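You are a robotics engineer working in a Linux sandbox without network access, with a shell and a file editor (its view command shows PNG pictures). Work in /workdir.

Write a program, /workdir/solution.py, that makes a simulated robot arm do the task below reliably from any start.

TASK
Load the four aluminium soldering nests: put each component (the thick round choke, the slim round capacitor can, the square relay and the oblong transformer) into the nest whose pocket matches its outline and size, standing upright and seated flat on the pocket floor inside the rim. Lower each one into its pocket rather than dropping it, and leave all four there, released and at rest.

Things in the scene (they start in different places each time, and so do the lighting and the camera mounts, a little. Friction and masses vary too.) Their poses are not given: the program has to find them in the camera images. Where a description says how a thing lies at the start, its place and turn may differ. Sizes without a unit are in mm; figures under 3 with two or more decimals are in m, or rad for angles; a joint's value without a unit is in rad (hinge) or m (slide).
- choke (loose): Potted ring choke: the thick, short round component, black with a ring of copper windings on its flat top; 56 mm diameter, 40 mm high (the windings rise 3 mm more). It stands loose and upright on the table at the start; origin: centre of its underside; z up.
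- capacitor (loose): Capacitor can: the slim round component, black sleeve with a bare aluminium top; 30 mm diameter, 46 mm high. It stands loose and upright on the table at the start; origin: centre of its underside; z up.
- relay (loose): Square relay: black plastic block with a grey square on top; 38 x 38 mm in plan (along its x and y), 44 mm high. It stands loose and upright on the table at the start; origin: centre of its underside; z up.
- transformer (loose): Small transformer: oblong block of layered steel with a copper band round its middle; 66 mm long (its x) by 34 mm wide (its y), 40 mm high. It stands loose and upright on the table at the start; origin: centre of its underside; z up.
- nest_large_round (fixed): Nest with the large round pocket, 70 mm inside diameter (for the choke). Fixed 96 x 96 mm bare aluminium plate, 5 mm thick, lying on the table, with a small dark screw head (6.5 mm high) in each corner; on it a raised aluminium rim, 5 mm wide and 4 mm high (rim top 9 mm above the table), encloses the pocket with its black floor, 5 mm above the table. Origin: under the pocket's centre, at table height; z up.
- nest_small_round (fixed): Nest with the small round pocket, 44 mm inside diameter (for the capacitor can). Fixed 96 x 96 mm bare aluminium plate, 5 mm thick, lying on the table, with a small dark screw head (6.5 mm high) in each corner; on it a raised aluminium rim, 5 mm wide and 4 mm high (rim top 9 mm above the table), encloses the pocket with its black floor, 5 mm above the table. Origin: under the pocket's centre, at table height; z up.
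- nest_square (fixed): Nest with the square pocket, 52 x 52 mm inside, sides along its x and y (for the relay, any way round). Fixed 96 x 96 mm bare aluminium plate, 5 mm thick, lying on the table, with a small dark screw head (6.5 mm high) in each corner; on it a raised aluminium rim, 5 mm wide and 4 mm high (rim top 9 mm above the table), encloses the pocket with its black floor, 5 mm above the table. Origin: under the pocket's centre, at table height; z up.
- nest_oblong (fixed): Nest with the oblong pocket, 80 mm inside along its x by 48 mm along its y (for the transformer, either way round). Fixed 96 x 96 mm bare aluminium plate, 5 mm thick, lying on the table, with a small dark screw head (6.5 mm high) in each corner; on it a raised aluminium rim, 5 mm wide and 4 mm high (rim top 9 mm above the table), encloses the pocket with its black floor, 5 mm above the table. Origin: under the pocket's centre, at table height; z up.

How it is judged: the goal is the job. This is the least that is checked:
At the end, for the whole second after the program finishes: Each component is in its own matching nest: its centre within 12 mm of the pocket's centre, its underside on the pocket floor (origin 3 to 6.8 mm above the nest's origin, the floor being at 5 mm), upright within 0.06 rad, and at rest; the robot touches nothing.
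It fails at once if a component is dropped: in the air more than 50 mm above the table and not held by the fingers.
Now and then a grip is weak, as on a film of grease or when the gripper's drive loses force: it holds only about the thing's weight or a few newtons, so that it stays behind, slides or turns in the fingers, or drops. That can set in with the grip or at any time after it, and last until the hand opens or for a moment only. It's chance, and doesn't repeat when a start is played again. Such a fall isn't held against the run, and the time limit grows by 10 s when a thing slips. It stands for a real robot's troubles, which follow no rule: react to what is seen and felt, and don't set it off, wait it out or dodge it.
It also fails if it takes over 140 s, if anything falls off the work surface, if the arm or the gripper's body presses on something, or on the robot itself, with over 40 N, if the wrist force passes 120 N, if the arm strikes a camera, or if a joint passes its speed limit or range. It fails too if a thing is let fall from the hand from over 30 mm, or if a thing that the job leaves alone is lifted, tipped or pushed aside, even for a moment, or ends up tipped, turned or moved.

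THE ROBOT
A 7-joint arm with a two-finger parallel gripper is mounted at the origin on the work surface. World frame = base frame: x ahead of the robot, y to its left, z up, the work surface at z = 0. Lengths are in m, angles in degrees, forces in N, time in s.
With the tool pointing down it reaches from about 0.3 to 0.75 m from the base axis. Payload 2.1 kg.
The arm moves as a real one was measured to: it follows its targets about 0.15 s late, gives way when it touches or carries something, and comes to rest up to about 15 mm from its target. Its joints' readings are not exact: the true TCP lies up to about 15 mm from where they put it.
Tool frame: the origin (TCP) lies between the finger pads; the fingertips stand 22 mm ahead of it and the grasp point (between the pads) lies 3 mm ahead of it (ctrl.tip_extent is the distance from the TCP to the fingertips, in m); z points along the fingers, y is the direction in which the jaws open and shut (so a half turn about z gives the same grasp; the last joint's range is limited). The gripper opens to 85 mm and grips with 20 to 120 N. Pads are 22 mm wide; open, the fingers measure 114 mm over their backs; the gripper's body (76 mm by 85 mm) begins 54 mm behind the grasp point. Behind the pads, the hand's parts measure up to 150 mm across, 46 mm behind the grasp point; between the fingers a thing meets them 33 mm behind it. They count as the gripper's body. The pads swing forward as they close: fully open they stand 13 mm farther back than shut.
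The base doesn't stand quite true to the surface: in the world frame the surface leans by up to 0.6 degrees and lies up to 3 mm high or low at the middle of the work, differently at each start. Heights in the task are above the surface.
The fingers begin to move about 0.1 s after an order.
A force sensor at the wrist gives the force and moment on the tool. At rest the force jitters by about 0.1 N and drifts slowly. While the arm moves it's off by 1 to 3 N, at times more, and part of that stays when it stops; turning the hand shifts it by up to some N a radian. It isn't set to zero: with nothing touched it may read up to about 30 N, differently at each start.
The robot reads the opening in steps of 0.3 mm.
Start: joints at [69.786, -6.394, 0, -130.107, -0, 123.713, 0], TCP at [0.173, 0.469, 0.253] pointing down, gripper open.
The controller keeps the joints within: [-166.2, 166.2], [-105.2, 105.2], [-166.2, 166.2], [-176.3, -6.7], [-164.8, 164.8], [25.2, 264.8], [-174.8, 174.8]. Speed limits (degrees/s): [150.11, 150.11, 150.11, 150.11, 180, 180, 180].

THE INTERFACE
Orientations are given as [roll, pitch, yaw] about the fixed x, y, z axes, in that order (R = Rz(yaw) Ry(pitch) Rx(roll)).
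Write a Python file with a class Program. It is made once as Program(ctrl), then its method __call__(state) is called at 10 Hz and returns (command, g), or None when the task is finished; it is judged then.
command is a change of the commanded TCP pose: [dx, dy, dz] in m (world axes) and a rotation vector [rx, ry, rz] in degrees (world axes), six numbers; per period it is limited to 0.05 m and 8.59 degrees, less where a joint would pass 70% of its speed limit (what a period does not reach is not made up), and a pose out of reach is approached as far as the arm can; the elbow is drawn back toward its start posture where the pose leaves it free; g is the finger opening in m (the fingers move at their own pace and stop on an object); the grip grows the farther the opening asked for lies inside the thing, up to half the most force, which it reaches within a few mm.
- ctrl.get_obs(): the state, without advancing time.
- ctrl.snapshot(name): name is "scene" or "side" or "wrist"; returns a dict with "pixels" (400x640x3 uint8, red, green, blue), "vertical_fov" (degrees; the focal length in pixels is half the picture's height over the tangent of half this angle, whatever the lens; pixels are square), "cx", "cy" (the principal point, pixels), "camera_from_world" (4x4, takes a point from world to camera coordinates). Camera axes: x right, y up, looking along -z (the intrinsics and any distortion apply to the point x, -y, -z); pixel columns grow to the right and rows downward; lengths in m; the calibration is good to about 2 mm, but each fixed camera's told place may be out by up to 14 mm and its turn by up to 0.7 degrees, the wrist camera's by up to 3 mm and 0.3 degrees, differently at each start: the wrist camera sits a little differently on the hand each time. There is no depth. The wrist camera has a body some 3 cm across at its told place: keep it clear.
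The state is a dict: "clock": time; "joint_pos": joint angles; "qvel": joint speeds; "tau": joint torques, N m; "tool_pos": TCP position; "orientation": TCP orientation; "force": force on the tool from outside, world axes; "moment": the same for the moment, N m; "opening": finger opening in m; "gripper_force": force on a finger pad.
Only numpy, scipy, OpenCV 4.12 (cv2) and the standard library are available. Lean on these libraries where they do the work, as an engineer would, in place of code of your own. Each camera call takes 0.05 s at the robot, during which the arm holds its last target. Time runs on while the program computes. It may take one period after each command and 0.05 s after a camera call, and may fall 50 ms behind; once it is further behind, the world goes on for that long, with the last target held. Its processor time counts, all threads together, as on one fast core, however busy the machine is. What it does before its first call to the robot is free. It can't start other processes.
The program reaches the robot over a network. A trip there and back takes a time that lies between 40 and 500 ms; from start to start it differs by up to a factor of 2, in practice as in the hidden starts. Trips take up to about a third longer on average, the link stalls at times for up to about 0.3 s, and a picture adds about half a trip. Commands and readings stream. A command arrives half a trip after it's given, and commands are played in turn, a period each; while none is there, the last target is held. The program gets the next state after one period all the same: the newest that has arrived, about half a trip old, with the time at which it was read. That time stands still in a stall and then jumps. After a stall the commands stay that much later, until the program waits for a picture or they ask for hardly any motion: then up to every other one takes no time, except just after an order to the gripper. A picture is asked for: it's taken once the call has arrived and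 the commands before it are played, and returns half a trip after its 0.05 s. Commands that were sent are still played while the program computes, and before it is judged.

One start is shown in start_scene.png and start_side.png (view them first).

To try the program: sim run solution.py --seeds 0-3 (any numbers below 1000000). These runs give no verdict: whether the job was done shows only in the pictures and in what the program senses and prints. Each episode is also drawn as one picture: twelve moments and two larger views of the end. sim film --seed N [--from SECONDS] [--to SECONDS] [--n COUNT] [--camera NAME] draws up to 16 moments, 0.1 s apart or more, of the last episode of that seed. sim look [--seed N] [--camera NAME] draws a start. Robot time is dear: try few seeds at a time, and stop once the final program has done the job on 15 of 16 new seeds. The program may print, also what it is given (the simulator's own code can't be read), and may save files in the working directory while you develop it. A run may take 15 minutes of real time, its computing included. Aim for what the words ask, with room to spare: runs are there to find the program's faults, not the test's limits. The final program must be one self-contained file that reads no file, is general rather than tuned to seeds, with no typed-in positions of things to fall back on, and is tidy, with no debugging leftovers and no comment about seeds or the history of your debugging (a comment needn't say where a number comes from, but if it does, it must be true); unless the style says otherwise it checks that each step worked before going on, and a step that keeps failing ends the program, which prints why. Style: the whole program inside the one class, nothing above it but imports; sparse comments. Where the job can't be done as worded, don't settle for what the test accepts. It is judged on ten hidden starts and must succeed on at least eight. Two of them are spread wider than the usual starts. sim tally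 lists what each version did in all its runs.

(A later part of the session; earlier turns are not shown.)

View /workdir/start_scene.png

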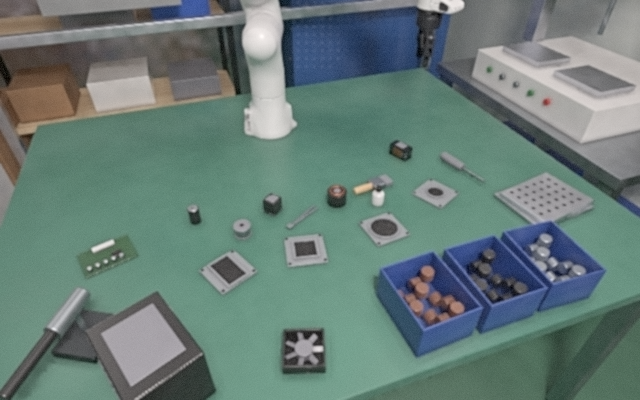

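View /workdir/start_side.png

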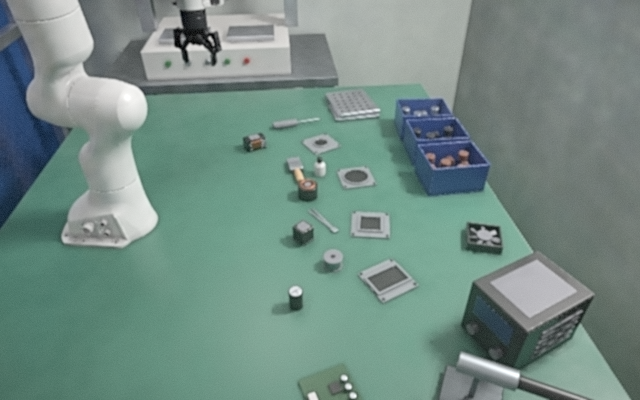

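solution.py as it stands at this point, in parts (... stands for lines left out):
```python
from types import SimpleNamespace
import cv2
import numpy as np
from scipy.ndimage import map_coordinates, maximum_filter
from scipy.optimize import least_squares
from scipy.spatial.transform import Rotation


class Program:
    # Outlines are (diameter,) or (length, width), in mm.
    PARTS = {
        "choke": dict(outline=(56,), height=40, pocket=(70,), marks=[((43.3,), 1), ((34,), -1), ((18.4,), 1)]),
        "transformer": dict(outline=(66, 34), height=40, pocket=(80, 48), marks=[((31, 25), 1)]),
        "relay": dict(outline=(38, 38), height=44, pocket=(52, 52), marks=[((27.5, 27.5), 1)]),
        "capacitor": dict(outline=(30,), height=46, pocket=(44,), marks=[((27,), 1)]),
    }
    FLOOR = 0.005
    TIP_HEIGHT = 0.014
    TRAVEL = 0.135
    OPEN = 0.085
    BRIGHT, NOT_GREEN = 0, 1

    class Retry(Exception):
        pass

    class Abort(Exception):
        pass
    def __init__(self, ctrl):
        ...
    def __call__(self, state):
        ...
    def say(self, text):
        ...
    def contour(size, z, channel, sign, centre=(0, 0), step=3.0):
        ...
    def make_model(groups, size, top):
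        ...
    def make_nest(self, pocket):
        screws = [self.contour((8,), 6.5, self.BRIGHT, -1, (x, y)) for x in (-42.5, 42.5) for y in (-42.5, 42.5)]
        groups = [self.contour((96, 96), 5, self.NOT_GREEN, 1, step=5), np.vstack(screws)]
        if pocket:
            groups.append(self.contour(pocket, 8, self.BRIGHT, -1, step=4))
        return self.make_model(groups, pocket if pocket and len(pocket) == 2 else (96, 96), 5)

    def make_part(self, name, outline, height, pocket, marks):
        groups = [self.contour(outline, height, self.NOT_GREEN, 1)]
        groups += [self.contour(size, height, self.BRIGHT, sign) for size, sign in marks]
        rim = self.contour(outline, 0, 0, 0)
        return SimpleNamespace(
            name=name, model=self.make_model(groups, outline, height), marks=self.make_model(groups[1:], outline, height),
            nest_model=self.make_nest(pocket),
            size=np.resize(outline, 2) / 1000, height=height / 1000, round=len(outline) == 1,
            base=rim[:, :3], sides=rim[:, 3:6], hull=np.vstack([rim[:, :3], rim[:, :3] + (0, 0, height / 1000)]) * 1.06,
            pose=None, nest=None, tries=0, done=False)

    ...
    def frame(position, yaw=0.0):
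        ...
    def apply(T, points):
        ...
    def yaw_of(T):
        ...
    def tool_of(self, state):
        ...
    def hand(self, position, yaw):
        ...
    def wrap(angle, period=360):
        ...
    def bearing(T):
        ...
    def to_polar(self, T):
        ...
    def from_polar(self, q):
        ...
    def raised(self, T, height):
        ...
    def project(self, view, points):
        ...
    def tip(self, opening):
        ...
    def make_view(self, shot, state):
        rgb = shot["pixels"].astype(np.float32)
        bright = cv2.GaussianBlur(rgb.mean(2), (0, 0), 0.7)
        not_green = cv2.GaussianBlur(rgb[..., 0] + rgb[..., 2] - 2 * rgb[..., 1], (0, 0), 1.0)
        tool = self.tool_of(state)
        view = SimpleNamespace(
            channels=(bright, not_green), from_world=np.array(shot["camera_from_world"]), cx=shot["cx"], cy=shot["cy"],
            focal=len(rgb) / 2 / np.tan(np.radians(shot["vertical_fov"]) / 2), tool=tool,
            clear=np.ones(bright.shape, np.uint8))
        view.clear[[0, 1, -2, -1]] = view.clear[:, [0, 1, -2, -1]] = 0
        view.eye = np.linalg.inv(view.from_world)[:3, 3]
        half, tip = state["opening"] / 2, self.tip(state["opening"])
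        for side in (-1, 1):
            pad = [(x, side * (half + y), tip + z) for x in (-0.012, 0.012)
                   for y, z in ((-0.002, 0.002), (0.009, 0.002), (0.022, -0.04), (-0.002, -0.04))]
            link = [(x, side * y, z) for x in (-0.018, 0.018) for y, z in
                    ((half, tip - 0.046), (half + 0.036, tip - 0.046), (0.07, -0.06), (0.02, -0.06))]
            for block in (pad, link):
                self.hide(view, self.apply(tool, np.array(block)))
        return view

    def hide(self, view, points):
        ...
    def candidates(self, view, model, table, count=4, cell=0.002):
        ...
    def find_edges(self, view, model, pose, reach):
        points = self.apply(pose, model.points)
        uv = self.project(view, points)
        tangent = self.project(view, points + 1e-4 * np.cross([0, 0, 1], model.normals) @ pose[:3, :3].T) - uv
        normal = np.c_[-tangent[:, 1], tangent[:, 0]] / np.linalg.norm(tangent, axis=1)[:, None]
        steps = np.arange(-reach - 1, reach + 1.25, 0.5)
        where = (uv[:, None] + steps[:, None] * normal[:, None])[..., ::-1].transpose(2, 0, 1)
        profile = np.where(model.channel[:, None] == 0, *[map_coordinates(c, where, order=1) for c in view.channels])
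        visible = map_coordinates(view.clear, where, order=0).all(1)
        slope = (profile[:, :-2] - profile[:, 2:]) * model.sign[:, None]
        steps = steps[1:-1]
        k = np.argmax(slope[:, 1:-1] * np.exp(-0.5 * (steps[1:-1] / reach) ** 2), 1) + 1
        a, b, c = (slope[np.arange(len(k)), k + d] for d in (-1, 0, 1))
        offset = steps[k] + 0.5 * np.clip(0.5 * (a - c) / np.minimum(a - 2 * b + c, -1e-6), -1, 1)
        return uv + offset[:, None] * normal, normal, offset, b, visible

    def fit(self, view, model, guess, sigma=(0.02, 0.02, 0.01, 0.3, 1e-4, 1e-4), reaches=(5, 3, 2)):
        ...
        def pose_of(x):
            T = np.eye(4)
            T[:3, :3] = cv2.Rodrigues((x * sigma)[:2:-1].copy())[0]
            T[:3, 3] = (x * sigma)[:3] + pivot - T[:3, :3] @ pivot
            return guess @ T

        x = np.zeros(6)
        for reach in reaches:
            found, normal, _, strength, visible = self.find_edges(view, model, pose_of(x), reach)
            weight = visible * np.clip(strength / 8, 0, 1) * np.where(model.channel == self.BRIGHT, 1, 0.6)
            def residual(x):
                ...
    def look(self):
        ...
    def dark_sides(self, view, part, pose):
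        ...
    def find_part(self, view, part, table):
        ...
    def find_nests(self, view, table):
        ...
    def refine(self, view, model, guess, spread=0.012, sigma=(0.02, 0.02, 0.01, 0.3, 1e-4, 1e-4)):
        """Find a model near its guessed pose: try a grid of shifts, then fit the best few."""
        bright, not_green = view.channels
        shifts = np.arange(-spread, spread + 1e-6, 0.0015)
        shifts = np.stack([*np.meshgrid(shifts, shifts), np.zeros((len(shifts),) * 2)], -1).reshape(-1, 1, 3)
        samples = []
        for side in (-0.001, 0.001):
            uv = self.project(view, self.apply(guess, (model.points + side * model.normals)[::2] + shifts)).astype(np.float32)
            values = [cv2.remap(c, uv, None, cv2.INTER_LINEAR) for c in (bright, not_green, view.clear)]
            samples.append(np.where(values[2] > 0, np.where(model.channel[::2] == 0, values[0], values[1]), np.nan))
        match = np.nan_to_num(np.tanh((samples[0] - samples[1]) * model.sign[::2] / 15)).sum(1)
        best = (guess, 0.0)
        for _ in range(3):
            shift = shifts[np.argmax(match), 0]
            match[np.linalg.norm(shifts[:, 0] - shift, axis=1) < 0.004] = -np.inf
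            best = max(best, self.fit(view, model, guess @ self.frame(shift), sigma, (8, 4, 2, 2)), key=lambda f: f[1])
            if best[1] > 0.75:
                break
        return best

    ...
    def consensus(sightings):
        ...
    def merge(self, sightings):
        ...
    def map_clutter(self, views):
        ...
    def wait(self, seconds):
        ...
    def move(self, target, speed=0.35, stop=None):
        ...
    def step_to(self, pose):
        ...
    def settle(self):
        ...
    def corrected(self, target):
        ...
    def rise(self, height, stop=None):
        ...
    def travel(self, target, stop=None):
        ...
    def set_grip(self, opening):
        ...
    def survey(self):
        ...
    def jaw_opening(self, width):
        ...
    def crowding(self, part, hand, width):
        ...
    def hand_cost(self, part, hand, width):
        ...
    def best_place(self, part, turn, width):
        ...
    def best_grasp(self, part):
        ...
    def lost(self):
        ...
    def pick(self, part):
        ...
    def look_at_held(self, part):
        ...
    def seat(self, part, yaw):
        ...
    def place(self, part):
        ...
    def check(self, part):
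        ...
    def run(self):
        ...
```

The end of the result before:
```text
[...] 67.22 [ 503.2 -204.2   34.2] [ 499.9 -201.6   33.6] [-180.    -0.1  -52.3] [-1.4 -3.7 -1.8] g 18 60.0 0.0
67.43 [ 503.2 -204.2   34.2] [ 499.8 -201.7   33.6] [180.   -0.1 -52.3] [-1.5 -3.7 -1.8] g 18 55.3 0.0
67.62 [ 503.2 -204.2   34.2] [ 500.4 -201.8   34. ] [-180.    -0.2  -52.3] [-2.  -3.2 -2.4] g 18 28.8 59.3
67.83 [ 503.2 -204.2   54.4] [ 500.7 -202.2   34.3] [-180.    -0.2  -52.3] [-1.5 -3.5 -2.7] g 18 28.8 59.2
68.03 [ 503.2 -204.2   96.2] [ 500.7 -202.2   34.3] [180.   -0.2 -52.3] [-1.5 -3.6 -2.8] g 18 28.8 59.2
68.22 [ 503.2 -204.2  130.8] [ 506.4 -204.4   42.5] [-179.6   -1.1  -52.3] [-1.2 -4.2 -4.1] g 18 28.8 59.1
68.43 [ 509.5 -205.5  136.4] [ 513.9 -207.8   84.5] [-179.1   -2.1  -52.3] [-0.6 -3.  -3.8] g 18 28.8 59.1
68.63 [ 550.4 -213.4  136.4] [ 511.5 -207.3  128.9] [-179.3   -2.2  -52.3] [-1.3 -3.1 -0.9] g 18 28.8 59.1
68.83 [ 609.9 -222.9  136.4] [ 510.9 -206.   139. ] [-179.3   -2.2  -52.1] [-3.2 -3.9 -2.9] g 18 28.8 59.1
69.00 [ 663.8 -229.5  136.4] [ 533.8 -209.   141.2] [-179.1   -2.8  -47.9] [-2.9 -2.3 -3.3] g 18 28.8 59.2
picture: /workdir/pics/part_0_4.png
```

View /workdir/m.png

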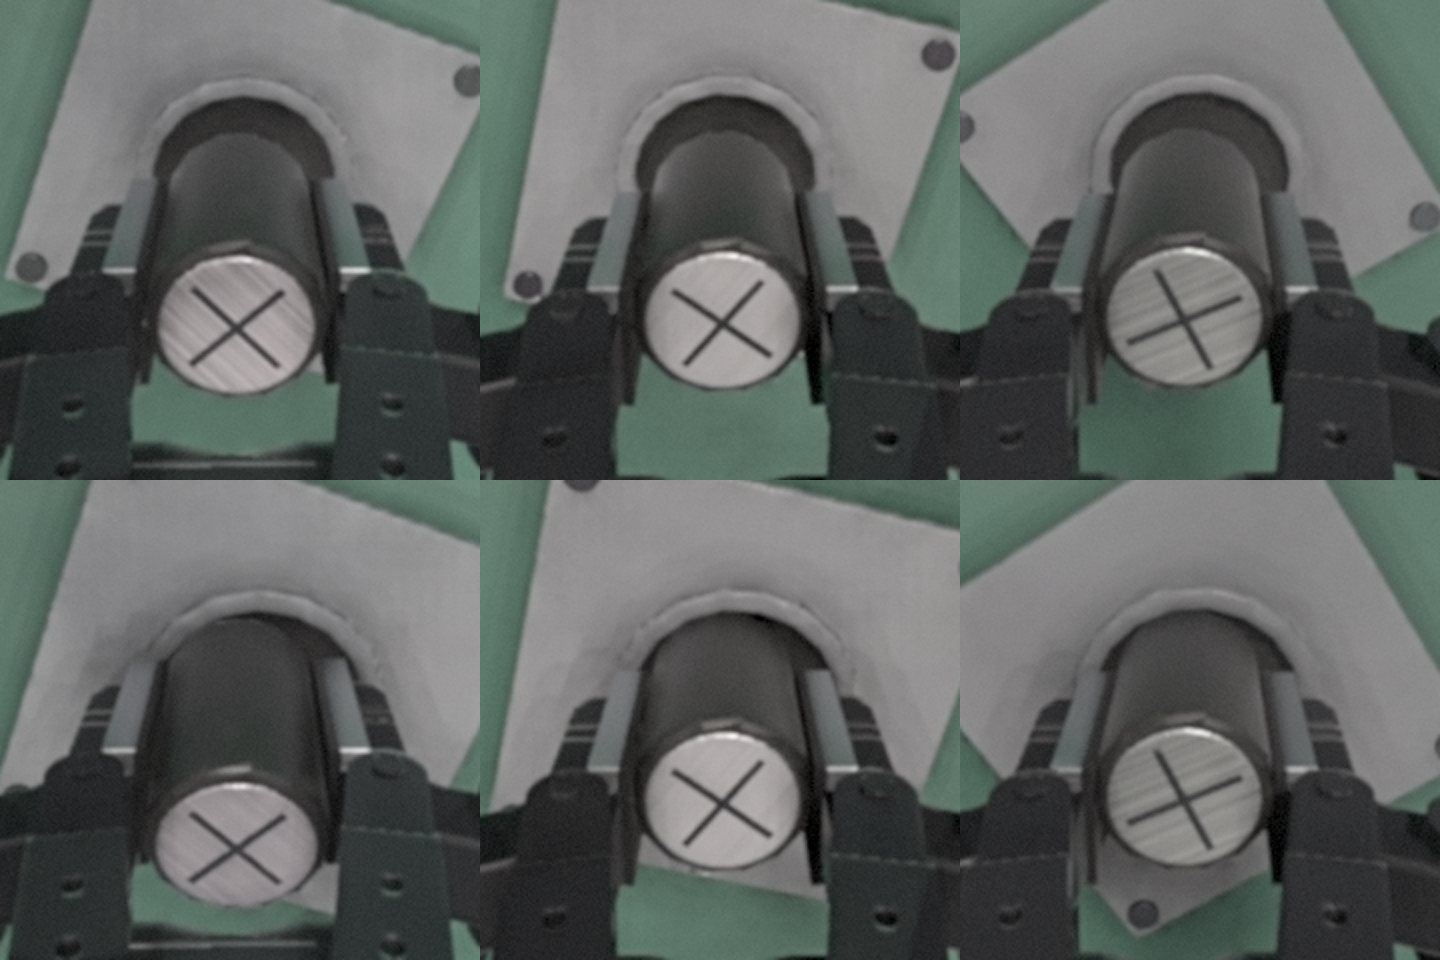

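```bash
cd /workdir; cat > cal.py <<'E'
import pickle,sys,cv2,numpy as np
from types import SimpleNamespace
from solution import Program
np.set_printoptions(precision=2,suppress=True,linewidth=200)
P=Program(SimpleNamespace(tip_extent=.022))
def offs(v,m,T):
    f,n,o,s,vis=P.find_edges(v,m,T,3)
    return np.array([np.median(o[(m.group==g)&vis&(s>3)]) for g in range(m.group.max()+1)])
for seed in sys.argv[1:]:
    D=pickle.load(open(f'data/r_{seed}.pkl','rb'))
    for i,nm,g,T,sc in D['fits']:
        p=[p for p in P.parts if nm.startswith(p.name)][0]
        if nm.endswith('nest'): N=T; continue
        n,d,o=D['shots'][i]; v=P.make_view(d,o); c=v.clear.copy(); v.clear[2:-2,2:-2]=1
        T0=P.frame(T[:3,3],P.yaw_of(T))
        A,sa=P.fit(v,p.marks,T0,(.02,.02,.02,.3,1e-4,1e-4),(5,3,2,2))
        B,sb=P.fit(v,p.marks,T0,(.02,.02,.02,.3,.2,.2),(5,3,2,2))
        ti=np.linalg.inv(v.tool)
        s=f"{seed} #{i} {nm:18} flat z {A[2,3]*1e3:.1f} top {P.apply(ti@A,np.array([0,0,p.height]))*1e3} free top {P.apply(ti@B,np.array([0,0,p.height]))*1e3} tilt {np.degrees((ti@B)[:2,2])} offs {offs(v,p.marks,B)}"
        if nm.endswith('marks') and T[2,3]<.016:
            v.clear=c; P.hide(v,P.apply(A,p.hull*1.05)); M,sn=P.fit(v,p.nest_model,N); s+=f" | rel {P.apply(np.linalg.inv(M),A[:3,3])*1e3} {offs(v,p.nest_model,M)}"
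        print(s)
E
python3 cal.py 6 1 4 2>/dev/null
```

```text
6 #6 choke              flat z 4.7 top [  5.68 -11.27  56.02] free top [  5.53 -11.29  55.68] tilt [-0.98 -1.5 ] offs [-0.22  0.48 -0.01]
6 #7 choke_marks        flat z 92.2 top [ 2.24 -0.93 -8.78] free top [ 3.17 -1.03 -7.23] tilt [-1.6  -2.82] offs [ 0.31 -0.61  0.  ]
6 #8 choke_marks        flat z 46.1 top [ 2.55 -0.58 -8.03] free top [ 2.7  -0.76 -7.84] tilt [-1.04 -2.47] offs [ 0.27 -0.61  0.08]
6 #9 choke_marks        flat z 29.9 top [ 1.79 -0.47 -8.98] free top [ 1.35 -0.61 -9.44] tilt [-0.44 -2.17] offs [ 0.15 -0.61 -0.18]
6 #10 choke_marks        flat z 11.6 top [ 2.04 -0.52 -8.87] free top [ 2.76 -0.67 -7.73] tilt [-1.25 -2.06] offs [ 0.24 -0.77  0.33] | rel [-0.21  1.36  4.79] [1.35 0.19 0.32]
6 #11 choke_marks        flat z 10.1 top [-8.34  1.84 67.53] free top [-8.36  1.79 67.44] tilt [ 1.44 -2.86] offs [-0.05  0.37  0.03] | rel [-0.32  2.67  2.44] [ 0.67 -0.27   nan]
6 #12 capacitor          flat z -2.8 top [ 2.68 -7.06 58.03] free top [ 2.75 -7.1  58.23] tilt [-1.55 -0.8 ] offs [-0.02]
6 #13 capacitor_marks    flat z 92.3 top [ 3.41 -0.67 -8.83] free top [ 4.49 -0.65 -7.17] tilt [-1.58 -0.69] offs [0.]
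6 #14 capacitor_marks    flat z 48.2 top [ 4.1  -0.45 -7.76] free top [ 4.39 -0.44 -7.29] tilt [-1.53 -0.79] offs [-0.02]
6 #15 capacitor_marks    flat z 29.5 top [ 3.72 -0.38 -8.3 ] free top [ 4.46 -0.36 -7.16] tilt [-1.73 -0.67] offs [-0.06]
1 #6 choke              flat z -5.2 top [  6.24 -13.2   63.86] free top [  7.24 -13.46  66.15] tilt [-3.49 -1.59] offs [-0.59  2.    0.58]
1 #7 choke_marks        flat z 92.1 top [  0.68   1.65 -11.78] free top [ 2.28  1.78 -8.9 ] tilt [-4.2 -0.2] offs [-0.54  1.16  0.49]
1 #8 choke_marks        flat z 41.5 top [  1.38   2.26 -10.72] free top [ 2.28  2.27 -8.96] tilt [-3.92 -0.21] offs [-0.58  1.    0.79]
1 #9 choke_marks        flat z 26.4 top [  1.33   2.43 -10.97] free top [ 2.7   2.52 -8.36] tilt [-4.61  0.01] offs [-0.56  0.79  0.87]
1 #10 choke_marks        flat z 7.4 top [  1.19   2.21 -11.09] free top [ 2.48  2.3  -8.52] tilt [-4.73 -0.66] offs [-0.75  1.5   0.5 ] | rel [-2.78  0.79  4.02] [ 0.74 -0.16  0.1 ]
1 #11 choke_marks        flat z 1.6 top [-7.45  4.33 73.83] free top [-7.71  4.29 73.18] tilt [ 5.46 -3.02] offs [-0.81  2.    0.74] | rel [-2.89  0.56 -2.21] [ 0.56 -0.33  0.37]
1 #12 transformer        flat z 0.9 top [  7.6  -10.46  58.01] free top [  8.   -10.5   58.88] tilt [-1.54  0.12] offs [0.]
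1 #13 transformer_marks  flat z 87.7 top [-0.09  2.92 -3.97] free top [ 0.82  3.01 -2.61] tilt [-0.9   0.29] offs [0.]
1 #14 transformer_marks  flat z 39.9 top [ 0.76  2.63 -2.65] free top [ 0.81  2.65 -2.59] tilt [-0.86  0.55] offs [0.02]
1 #15 transformer_marks  flat z 25.1 top [ 0.38  2.47 -3.19] free top [ 0.79  2.49 -2.65] tilt [-0.81  0.58] offs [-0.]
1 #16 transformer_marks  flat z 7.7 top [ 0.36  2.41 -3.2 ] free top [ 0.91  2.48 -2.36] tilt [-1.02  1.25] offs [0.03] | rel [-0.13  0.87  4.12] [1.66 0.5  0.02]
1 #17 transformer_marks  flat z 5.9 top [-8.24  4.19 69.22] free top [-7.87  4.23 70.31] tilt [-0.09 -0.56] offs [-0.] | rel [0.46 0.36 2.76] [ 0.98 -0.12  0.12]
1 #18 relay              flat z -0.6 top [-3.57 -6.42 54.75] free top [-3.23 -6.46 55.61] tilt [-1.81 -0.93] offs [0.01]
1 #19 relay_marks        flat z 92.0 top [  0.3    3.01 -11.28] free top [  0.98   3.03 -10.26] tilt [-0.92 -1.2 ] offs [-0.04]
1 #20 relay_marks        flat z 43.3 top [  0.41   2.76 -10.58] free top [ 0.83  2.78 -9.98] tilt [-1.42 -0.85] offs [-0.02]
1 #21 relay_marks        flat z 25.7 top [  0.44   2.69 -10.68] free top [  0.74   2.71 -10.19] tilt [-0.89 -1.05] offs [-0.04]
1 #22 relay_marks        flat z 8.0 top [  0.38   2.66 -10.71] free top [  0.78   2.7  -10.07] tilt [-1.13 -0.98] offs [-0.06] | rel [-0.97  0.11  3.73] [ 1.    0.37 -0.13]
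1 #23 relay_marks        flat z 5.1 top [-6.14  9.7  66.1 ] free top [-5.67  9.74 67.4 ] tilt [-0.9 -3.2] offs [-0.02] | rel [-0.81  0.38  0.59] [0.64 0.07 0.09]
1 #24 capacitor          flat z -8.2 top [ 0.99 -2.05 60.68] free top [ 1.61 -2.07 62.29] tilt [-2.99 -0.56] offs [0.02]
1 #25 capacitor_marks    flat z 89.5 top [ 2.08  2.34 -9.79] free top [ 3.81  2.44 -7.15] tilt [-2.43 -0.72] offs [-0.03]
1 #26 capacitor_marks    flat z 42.2 top [ 3.03  2.69 -8.25] free top [ 3.98  2.74 -6.82] tilt [-2.78 -0.83] offs [-0.01]
1 #27 capacitor_marks    flat z 25.7 top [ 2.74  2.83 -8.67] free top [ 3.81  2.87 -7.05] tilt [-2.64 -0.74] offs [0.02]
4 #6 capacitor          flat z -7.4 top [  6.29 -12.61  58.85] free top [  6.86 -12.71  60.16] tilt [-2.54  0.54] offs [0.01]
4 #7 capacitor_marks    flat z 90.6 top [  2.98   0.36 -10.73] free top [ 4.21  0.43 -8.93] tilt [-2.   0.8] offs [0.01]
4 #8 capacitor_marks    flat z 43.4 top [ 3.72  0.6  -9.6 ] free top [ 4.36  0.63 -8.68] tilt [-2.23  0.7 ] offs [0.01]
4 #9 capacitor_marks    flat z 25.3 top [  3.35   0.64 -10.14] free top [ 4.36  0.68 -8.67] tilt [-2.18  0.77] offs [-0.03]
```

```bash
cd /workdir; python3 - <<'E'
import pickle,cv2,numpy as np
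out=[]
for s,k,(r,c) in ((1,22,(130,180)),(1,10,(220,230)),(6,10,(220,230)),(6,7,(40,230)),(1,16,(230,230)),(1,16,(90,180))):
    D=pickle.load(open(f'data/r_{s}.pkl','rb'))
    out.append(cv2.resize(D['shots'][k][1]['pixels'][r:r+170,c:c+170,::-1],None,fx=3,fy=3,interpolation=2))
cv2.imwrite('m.png',np.vstack([np.hstack(out[:3]),np.hstack(out[3:])]))
E
```

View /workdir/m.png

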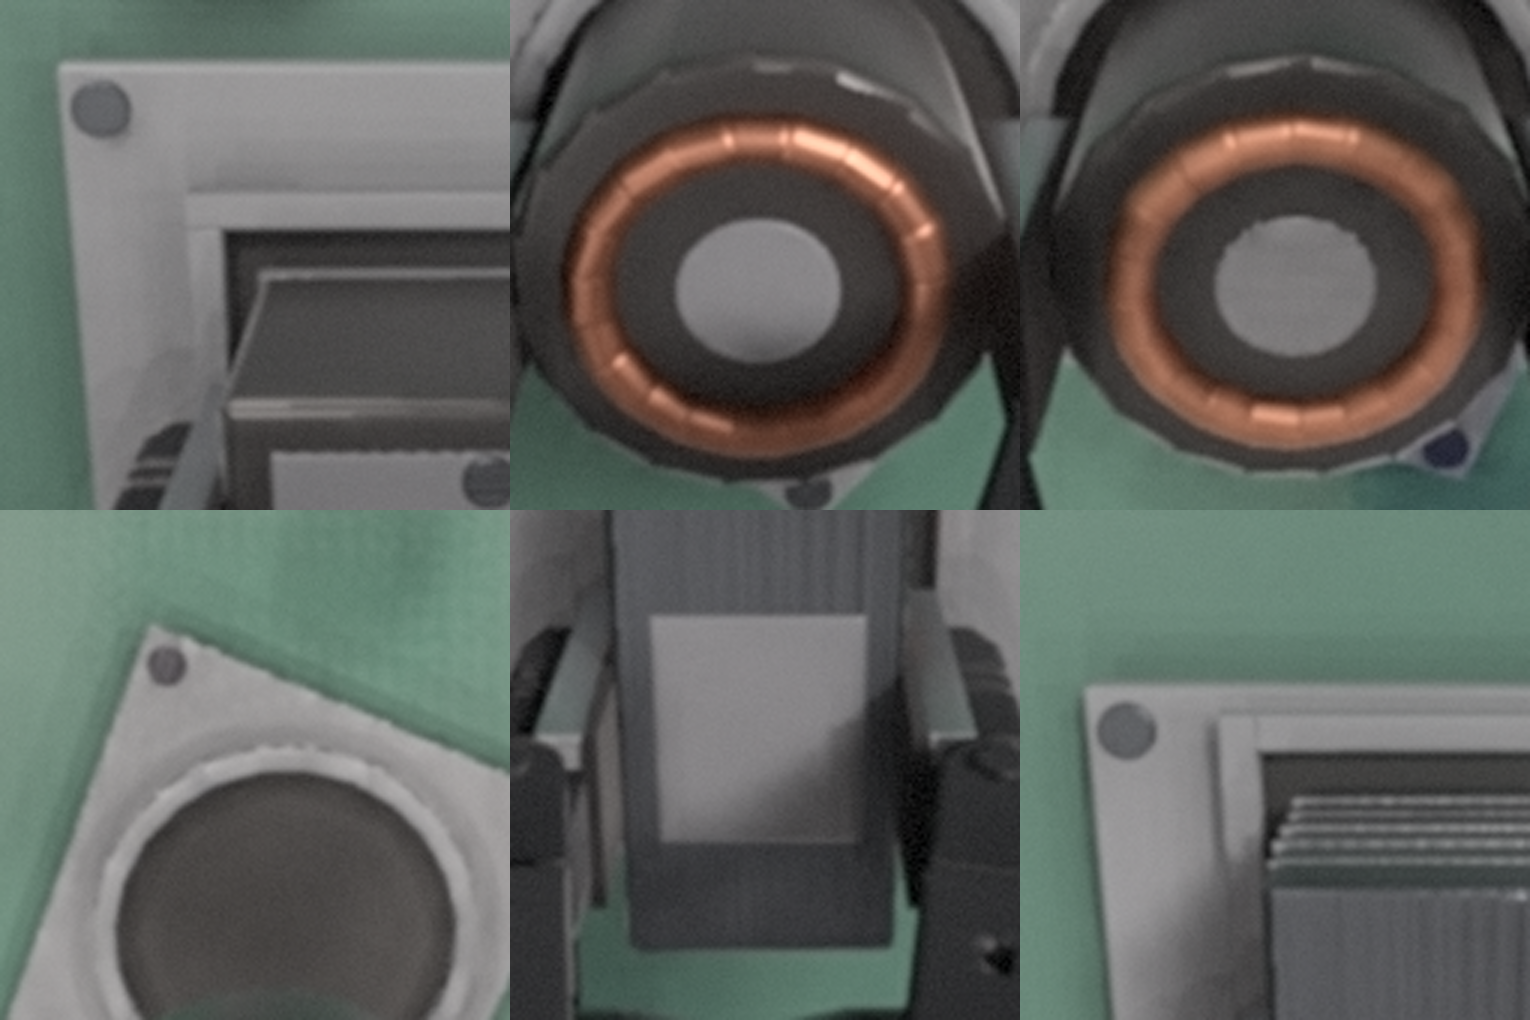

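```bash
cd /workdir; python3 - <<'E'
s=open('solution.py').read()
s=s.replace("BRIGHT, NOT_GREEN = 0, 1","BRIGHT, NOT_GREEN, COPPER = 0, 1, 2").replace("    BRIGHT, NOT_GREEN, COPPER = 0, 1, 2\n","")
a=s.index("    # Outlines are"); b=s.index("    FLOOR =")
s=s[:a]+'''    BRIGHT, NOT_GREEN, COPPER = 0, 1, 2
    # Outlines are (diameter,) or (length, width) in mm; a mark on top is (outline, rise, channel, sign).
    PARTS = {
        "choke": dict(outline=(56,), height=40, pocket=(70,),
                      marks=[((44,), 1, COPPER, 1), ((33,), 1, COPPER, -1), ((18.4,), 0.3, BRIGHT, 1)]),
        "transformer": dict(outline=(66, 34), height=40, pocket=(80, 48), marks=[((31, 25), 0, BRIGHT, 1)]),
        "relay": dict(outline=(38, 38), height=44, pocket=(52, 52), marks=[((27.5, 27.5), 0, BRIGHT, 1)]),
        "capacitor": dict(outline=(30,), height=46, pocket=(44,), marks=[((25.8,), 0, BRIGHT, 1)]),
    }
'''+s[b:]
s=s.replace("self.contour(size, height, self.BRIGHT, sign) for size, sign in marks","self.contour(size, height + rise, channel, sign) for size, rise, channel, sign in marks")
s=s.replace('''        not_green = cv2.GaussianBlur(rgb[..., 0] + rgb[..., 2] - 2 * rgb[..., 1], (0, 0), 1.0)
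''','''        red, green, blue = cv2.split(cv2.GaussianBlur(rgb, (0, 0), 1.0))
        not_green = 400 * (red + blue - 2 * green) / (red + green + blue + 60)
        copper = 400 * np.maximum(red - green, 0) / (red + green + blue + 60)
''').replace("channels=(bright, not_green)","channels=(bright, not_green, copper)")
s=s.replace("np.where(model.channel[:, None] == 0, *[map_coordinates(c, where, order=1) for c in view.channels])","np.choose(model.channel[:, None], [map_coordinates(c, where, order=1) for c in view.channels])")
s=s.replace("np.where(model.channel == self.BRIGHT, 1, 0.6)","np.where(model.channel == self.NOT_GREEN, 0.5, 1)")
s=s.replace("        bright, not_green = view.channels\n","")
s=s.replace("for c in (bright, not_green, view.clear)]","for c in (*view.channels, view.clear)]")
s=s.replace("np.where(values[2] > 0, np.where(model.channel[::2] == 0, values[0], values[1]), np.nan)","np.where(values[3] > 0, np.choose(model.channel[::2], values[:3]), np.nan)")
open('solution.py','w').write(s)
E
cat > cal2.py <<'E'
import pickle,sys,cv2,numpy as np
from types import SimpleNamespace
from solution import Program
np.set_printoptions(precision=2,suppress=True,linewidth=200)
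P=Program(SimpleNamespace(tip_extent=.022))
for seed in sys.argv[1:]:
    D=pickle.load(open(f'data/r_{seed}.pkl','rb'))
    for i,nm,g,T,sc in D['fits']:
        p=[p for p in P.parts if nm.startswith(p.name)][0]
        if not nm.endswith('nest'): A=T; continue
        n,d,o=D['shots'][i]; v=P.make_view(d,o); P.hide(v,P.apply(A,p.hull*1.05))
        ref=P.make_model([P.contour((96,96),5,0,1)],(96,96),5)
        M,s=P.fit(v,ref,T,(.02,.02,.02,.3,.02,.02),(4,2,2))
        m=p.nest_model; f,nn,of,st,vis=P.find_edges(v,m,M,3); k=np.linalg.norm(v.eye-M[:3,3])/v.focal*1e3
        ok=vis&(st>3); sg=(m.group==1)&ok
        c=np.sign(m.points[:,:2]); 
        x=np.linalg.lstsq(np.c_[(c*m.normals[:,:2]).sum(1),np.ones(len(c))][sg],of[sg]*k,rcond=None)[0]
        print(seed,i,nm,f'{s:.2f} z {M[2,3]*1e3:.1f} (was {T[2,3]*1e3:.1f}) tilt',np.degrees(M[:2,2]),'outline %.2f pocket %.2f'%tuple(np.median(of[(m.group==q)&ok])*k for q in (0,2)),'screw pos,rad',x)
E
python3 cal2.py 6 1 4 2>/dev/null;python3 cal.py 6 1 4 2>/dev/null | grep -E 'choke|capac'
```

```text
6 7 choke_nest 1.00 z 8.0 (was 7.9) tilt [-0.07  1.95] outline 0.58 pocket -0.06 screw pos,rad [-0.56 -0.28]
6 8 choke_nest 1.00 z 7.3 (was 7.3) tilt [0.   0.51] outline 0.54 pocket -0.30 screw pos,rad [-0.68 -0.18]
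6 11 choke_nest 1.00 z 8.1 (was 7.7) tilt [-0.53  1.42] outline 0.56 pocket nan screw pos,rad [-0.52 -0.23]
6 13 capacitor_nest 1.00 z 8.7 (was 8.3) tilt [-0.51  2.04] outline 0.61 pocket -0.02 screw pos,rad [-0.6  -0.33]
6 14 capacitor_nest 1.00 z 8.4 (was 8.3) tilt [-0.12  0.8 ] outline 0.56 pocket -0.38 screw pos,rad [-0.73 -0.14]
1 7 choke_nest 1.00 z 3.6 (was 3.5) tilt [-0.5   1.38] outline 0.56 pocket 0.03 screw pos,rad [-0.5  -0.13]
1 8 choke_nest 1.00 z 4.3 (was 3.4) tilt [0.07 1.71] outline 0.53 pocket 0.01 screw pos,rad [-0.57 -0.04]
1 11 choke_nest 1.00 z 4.3 (was 3.7) tilt [-0.96  1.31] outline 0.52 pocket -0.16 screw pos,rad [-0.4  -0.05]
1 13 transformer_nest 1.00 z 3.8 (was 2.5) tilt [-0.14  0.34] outline 0.52 pocket -0.32 screw pos,rad [-0.7  -0.19]
1 14 transformer_nest 1.00 z 4.1 (was 3.4) tilt [-0.36  1.08] outline 0.51 pocket -0.64 screw pos,rad [-0.74 -0.03]
1 17 transformer_nest 1.00 z 4.1 (was 3.1) tilt [-1.01  1.1 ] outline 0.51 pocket -0.12 screw pos,rad [-0.68 -0.14]
1 19 relay_nest 1.00 z 4.0 (was 4.2) tilt [-0.08  1.23] outline 0.50 pocket -0.08 screw pos,rad [-0.53 -0.1 ]
1 20 relay_nest 1.00 z 4.3 (was 4.6) tilt [1.25 1.45] outline 0.52 pocket -0.68 screw pos,rad [-0.58  0.1 ]
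1 23 relay_nest 0.99 z 4.3 (was 4.7) tilt [0.33 2.3 ] outline 0.59 pocket -0.74 screw pos,rad [-0.53  0.03]
1 25 capacitor_nest 1.00 z 4.0 (was 3.3) tilt [0.69 1.67] outline 0.62 pocket -0.09 screw pos,rad [-0.66 -0.04]
1 26 capacitor_nest 1.00 z 4.3 (was 3.4) tilt [0.67 1.44] outline 0.54 pocket -0.12 screw pos,rad [-0.68  0.07]
4 7 capacitor_nest 1.00 z 3.7 (was 3.5) tilt [-0.6   1.57] outline 0.61 pocket -0.01 screw pos,rad [-0.54 -0.15]
4 8 capacitor_nest 1.00 z 3.5 (was 3.2) tilt [-0.34  0.47] outline 0.56 pocket -0.26 screw pos,rad [-0.54 -0.09]
6 #6 choke              flat z 7.1 top [  3.89 -11.05  53.71] free top [  4.19 -11.11  54.41] tilt [-3.13 -1.69] offs [ 0.35 -2.5  -0.03]
6 #7 choke_marks        flat z 92.1 top [ 1.27 -0.82 -8.66] free top [ 1.65 -0.88 -7.9 ] tilt [-3.61 -1.44] offs [ 0.44 -2.    0.03]
6 #8 choke_marks        flat z 47.2 top [ 0.95 -0.51 -9.04] free top [ 1.64 -0.6  -7.79] tilt [-3.56 -1.32] offs [ 0.47 -2.5   0.12]
6 #9 choke_marks        flat z 30.6 top [ 0.43 -0.49 -9.67] free top [ 1.64 -0.51 -7.73] tilt [-3.58 -1.15] offs [ 0.33 -2.    0.08]
6 #10 choke_marks        flat z 12.0 top [ 0.7  -0.56 -9.28] free top [ 1.54 -0.58 -7.9 ] tilt [-3.46 -1.16] offs [ 0.43 -2.5  -0.01] | rel [-0.43  2.21  4.65] [ 1.24  0.01 -0.06]
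6 #11 choke_marks        flat z 12.8 top [-9.96  1.93 64.82] free top [-9.64  1.88 65.9 ] tilt [-2.44 -2.41] offs [ 0.3  -2.5  -0.15] | rel [-0.87  3.84  4.24] [ 0.69 -0.21   nan]
6 #12 capacitor          flat z 5.7 top [-1.1  -6.76 49.54] free top [-0.96 -6.79 49.87] tilt [-1.47 -0.59] offs [-0.04]
6 #13 capacitor_marks    flat z 97.2 top [ -0.19  -0.68 -13.9 ] free top [  0.94  -0.66 -12.19] tilt [-1.48 -0.41] offs [-0.04]
6 #14 capacitor_marks    flat z 53.1 top [  0.62  -0.47 -12.65] free top [  0.93  -0.46 -12.16] tilt [-1.56 -0.32] offs [-0.07]
6 #15 capacitor_marks    flat z 34.4 top [  0.3   -0.39 -13.14] free top [  0.95  -0.41 -12.11] tilt [-1.72 -0.34] offs [-0.01]
1 #6 choke              flat z -0.8 top [  4.14 -12.76  59.57] free top [  4.5  -12.86  60.52] tilt [-3.01 -1.52] offs [ 0.28 -1.08  0.26]
1 #7 choke_marks        flat z 90.8 top [  0.12   1.89 -10.52] free top [  0.65   1.91 -10.23] tilt [-3.3  -0.88] offs [ 0.29 -2.    0.07]
1 #8 choke_marks        flat z 41.4 top [  0.25   2.41 -10.62] free top [  0.77   2.47 -10.01] tilt [-3.34 -1.12] offs [ 0.33 -2.    0.22]
1 #9 choke_marks        flat z 26.3 top [  0.07   2.54 -10.88] free top [  0.79   2.62 -10.02] tilt [-3.4  -0.71] offs [ 0.34 -2.    0.13]
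1 #10 choke_marks        flat z 6.3 top [ 0.41  2.45 -9.99] free top [ 0.79  2.46 -9.96] tilt [-3.42 -0.89] offs [ 0.32 -2.    0.13] | rel [-3.46  1.14  2.77] [ 1.   -0.21  0.01]
1 #11 choke_marks        flat z 5.0 top [-9.    4.35 70.4 ] free top [-9.35  4.23 69.46] tilt [ 2.22 -3.64] offs [ 0.28 -1.58  0.23] | rel [-3.85  1.66  0.35] [ 0.65 -0.27  0.16]
1 #24 capacitor          flat z -0.1 top [-2.5  -2.04 52.59] free top [-1.82 -2.06 54.36] tilt [-3.61 -0.79] offs [-0.01]
1 #25 capacitor_marks    flat z 94.3 top [ -1.4   2.2 -14.7] free top [  0.07   2.26 -12.44] tilt [-2.31 -0.63] offs [-0.06]
1 #26 capacitor_marks    flat z 47.4 top [ -0.59   2.54 -13.4 ] free top [  0.18   2.55 -12.2 ] tilt [-2.71 -0.57] offs [-0.07]
1 #27 capacitor_marks    flat z 30.8 top [ -0.84   2.66 -13.75] free top [  0.11   2.67 -12.24] tilt [-2.62 -0.41] offs [-0.06]
4 #6 capacitor          flat z 0.7 top [  2.49 -12.08  50.78] free top [  2.95 -12.15  51.85] tilt [-2.46  0.92] offs [0.01]
4 #7 capacitor_marks    flat z 95.6 top [ -0.64   0.28 -15.72] free top [  0.54   0.33 -13.98] tilt [-1.92  0.44] offs [0.01]
4 #8 capacitor_marks    flat z 48.3 top [  0.24   0.5  -14.44] free top [  0.83   0.52 -13.57] tilt [-2.26  0.3 ] offs [0.03]
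4 #9 capacitor_marks    flat z 30.1 top [ -0.05   0.57 -14.86] free top [  0.78   0.56 -13.62] tilt [-2.21  0.36] offs [-0.01]
```

```bash
cd /workdir; python3 - <<'E'
s=open('solution.py').read()
s=s.replace("((44,), 1, COPPER, 1), ((33,), 1, COPPER, -1)","((44.5,), 0.5, COPPER, 1), ((31.5,), 0.5, COPPER, -1)")
s=s.replace("(-42.5, 42.5)","(-42, 42)").replace("self.contour((96, 96), 5, self.NOT_GREEN","self.contour((97, 97), 5, self.NOT_GREEN").replace("self.contour(pocket, 8,","self.contour(pocket, 9,")
open('solution.py','w').write(s)
s=open('cal.py').read()
s=s.replace("P.fit(v,p.nest_model,N)","P.fit(v,p.nest_model,N,(.02,.02,.02,.3,.02,.02))").replace("(.02,.02,.02,.3,.2,.2)","(.02,.02,.02,.3,.03,.03)").replace("np.linalg.inv(M),A[:3,3]","np.linalg.inv(M),B[:3,3]").replace("flat z {A[2,3]*1e3:.1f} top {P.apply(ti@A,np.array([0,0,p.height]))*1e3}","z {B[2,3]*1e3:.1f}")
open('cal.py','w').write(s)
E
python3 cal.py 6 1 4 2>/dev/null | grep -E 'rel \[|[era] +z|relay  '
```

```text
6 #6 choke              z 5.3 free top [  4.85 -11.2   55.54] tilt [-2.75 -1.44] offs [ 0.26 -1.02  0.06]
6 #10 choke_marks        z 10.5 free top [ 1.72 -0.6  -7.8 ] tilt [-2.53 -1.42] offs [ 0.53 -1.    0.02] | rel [-0.3  -0.85  2.91] [0.07 0.01 0.23]
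6 #11 choke_marks        z 10.9 free top [-9.18  1.91 66.8 ] tilt [-1.35 -1.81] offs [ 0.28 -1.42 -0.03] | rel [-1.27  0.91  2.56] [ 0.03 -0.29   nan]
6 #12 capacitor          z 5.4 free top [-0.95 -6.77 49.89] tilt [-1.3  -0.26] offs [-0.02]
1 #6 choke              z -1.5 free top [  4.46 -12.89  60.31] tilt [-2.87 -0.89] offs [-0.05  0.18  0.15]
1 #10 choke_marks        z 6.3 free top [ 0.84  2.43 -9.99] tilt [-2.82 -0.7 ] offs [-0.05  0.15  0.17] | rel [-2.53 -0.93  2.63] [0.02 0.31 0.22]
1 #11 choke_marks        z 5.3 free top [-9.06  4.24 70.09] tilt [ 1.64 -2.19] offs [-0.04 -0.15  0.24] | rel [-5.13  0.84  1.02] [-0.02 -0.17  0.11]
1 #12 transformer        z 0.2 free top [  7.93 -10.49  58.71] tilt [-1.36 -0.11] offs [0.]
1 #16 transformer_marks  z 6.9 free top [ 0.91  2.47 -2.36] tilt [-0.97  0.99] offs [0.03] | rel [-1.92  0.15  3.41] [ 0.17  0.3  -0.28]
1 #17 transformer_marks  z 5.1 free top [-7.95  4.22 70.06] tilt [ 0.34 -0.15] offs [0.01] | rel [-1.06  0.37  0.98] [ 0.19 -0.09 -0.01]
1 #18 relay              z -1.3 free top [-3.25 -6.45 55.53] tilt [-1.58 -0.3 ] offs [-0.01]
1 #22 relay_marks        z 7.3 free top [  0.78   2.7  -10.07] tilt [-1.1  -0.86] offs [-0.04] | rel [-1.77 -1.53  2.9 ] [ 0.16  0.43 -0.17]
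1 #23 relay_marks        z 4.2 free top [-5.81  9.74 66.99] tilt [-0.2  -1.76] offs [-0.01] | rel [-1.43 -1.28 -0.52] [ 0.01  0.1  -0.08]
1 #24 capacitor          z -1.0 free top [-2.13 -2.06 53.53] tilt [-2.39 -0.51] offs [0.01]
4 #6 capacitor          z 0.1 free top [  2.76 -12.11  51.39] tilt [-1.7   0.86] offs [-0.03]
```

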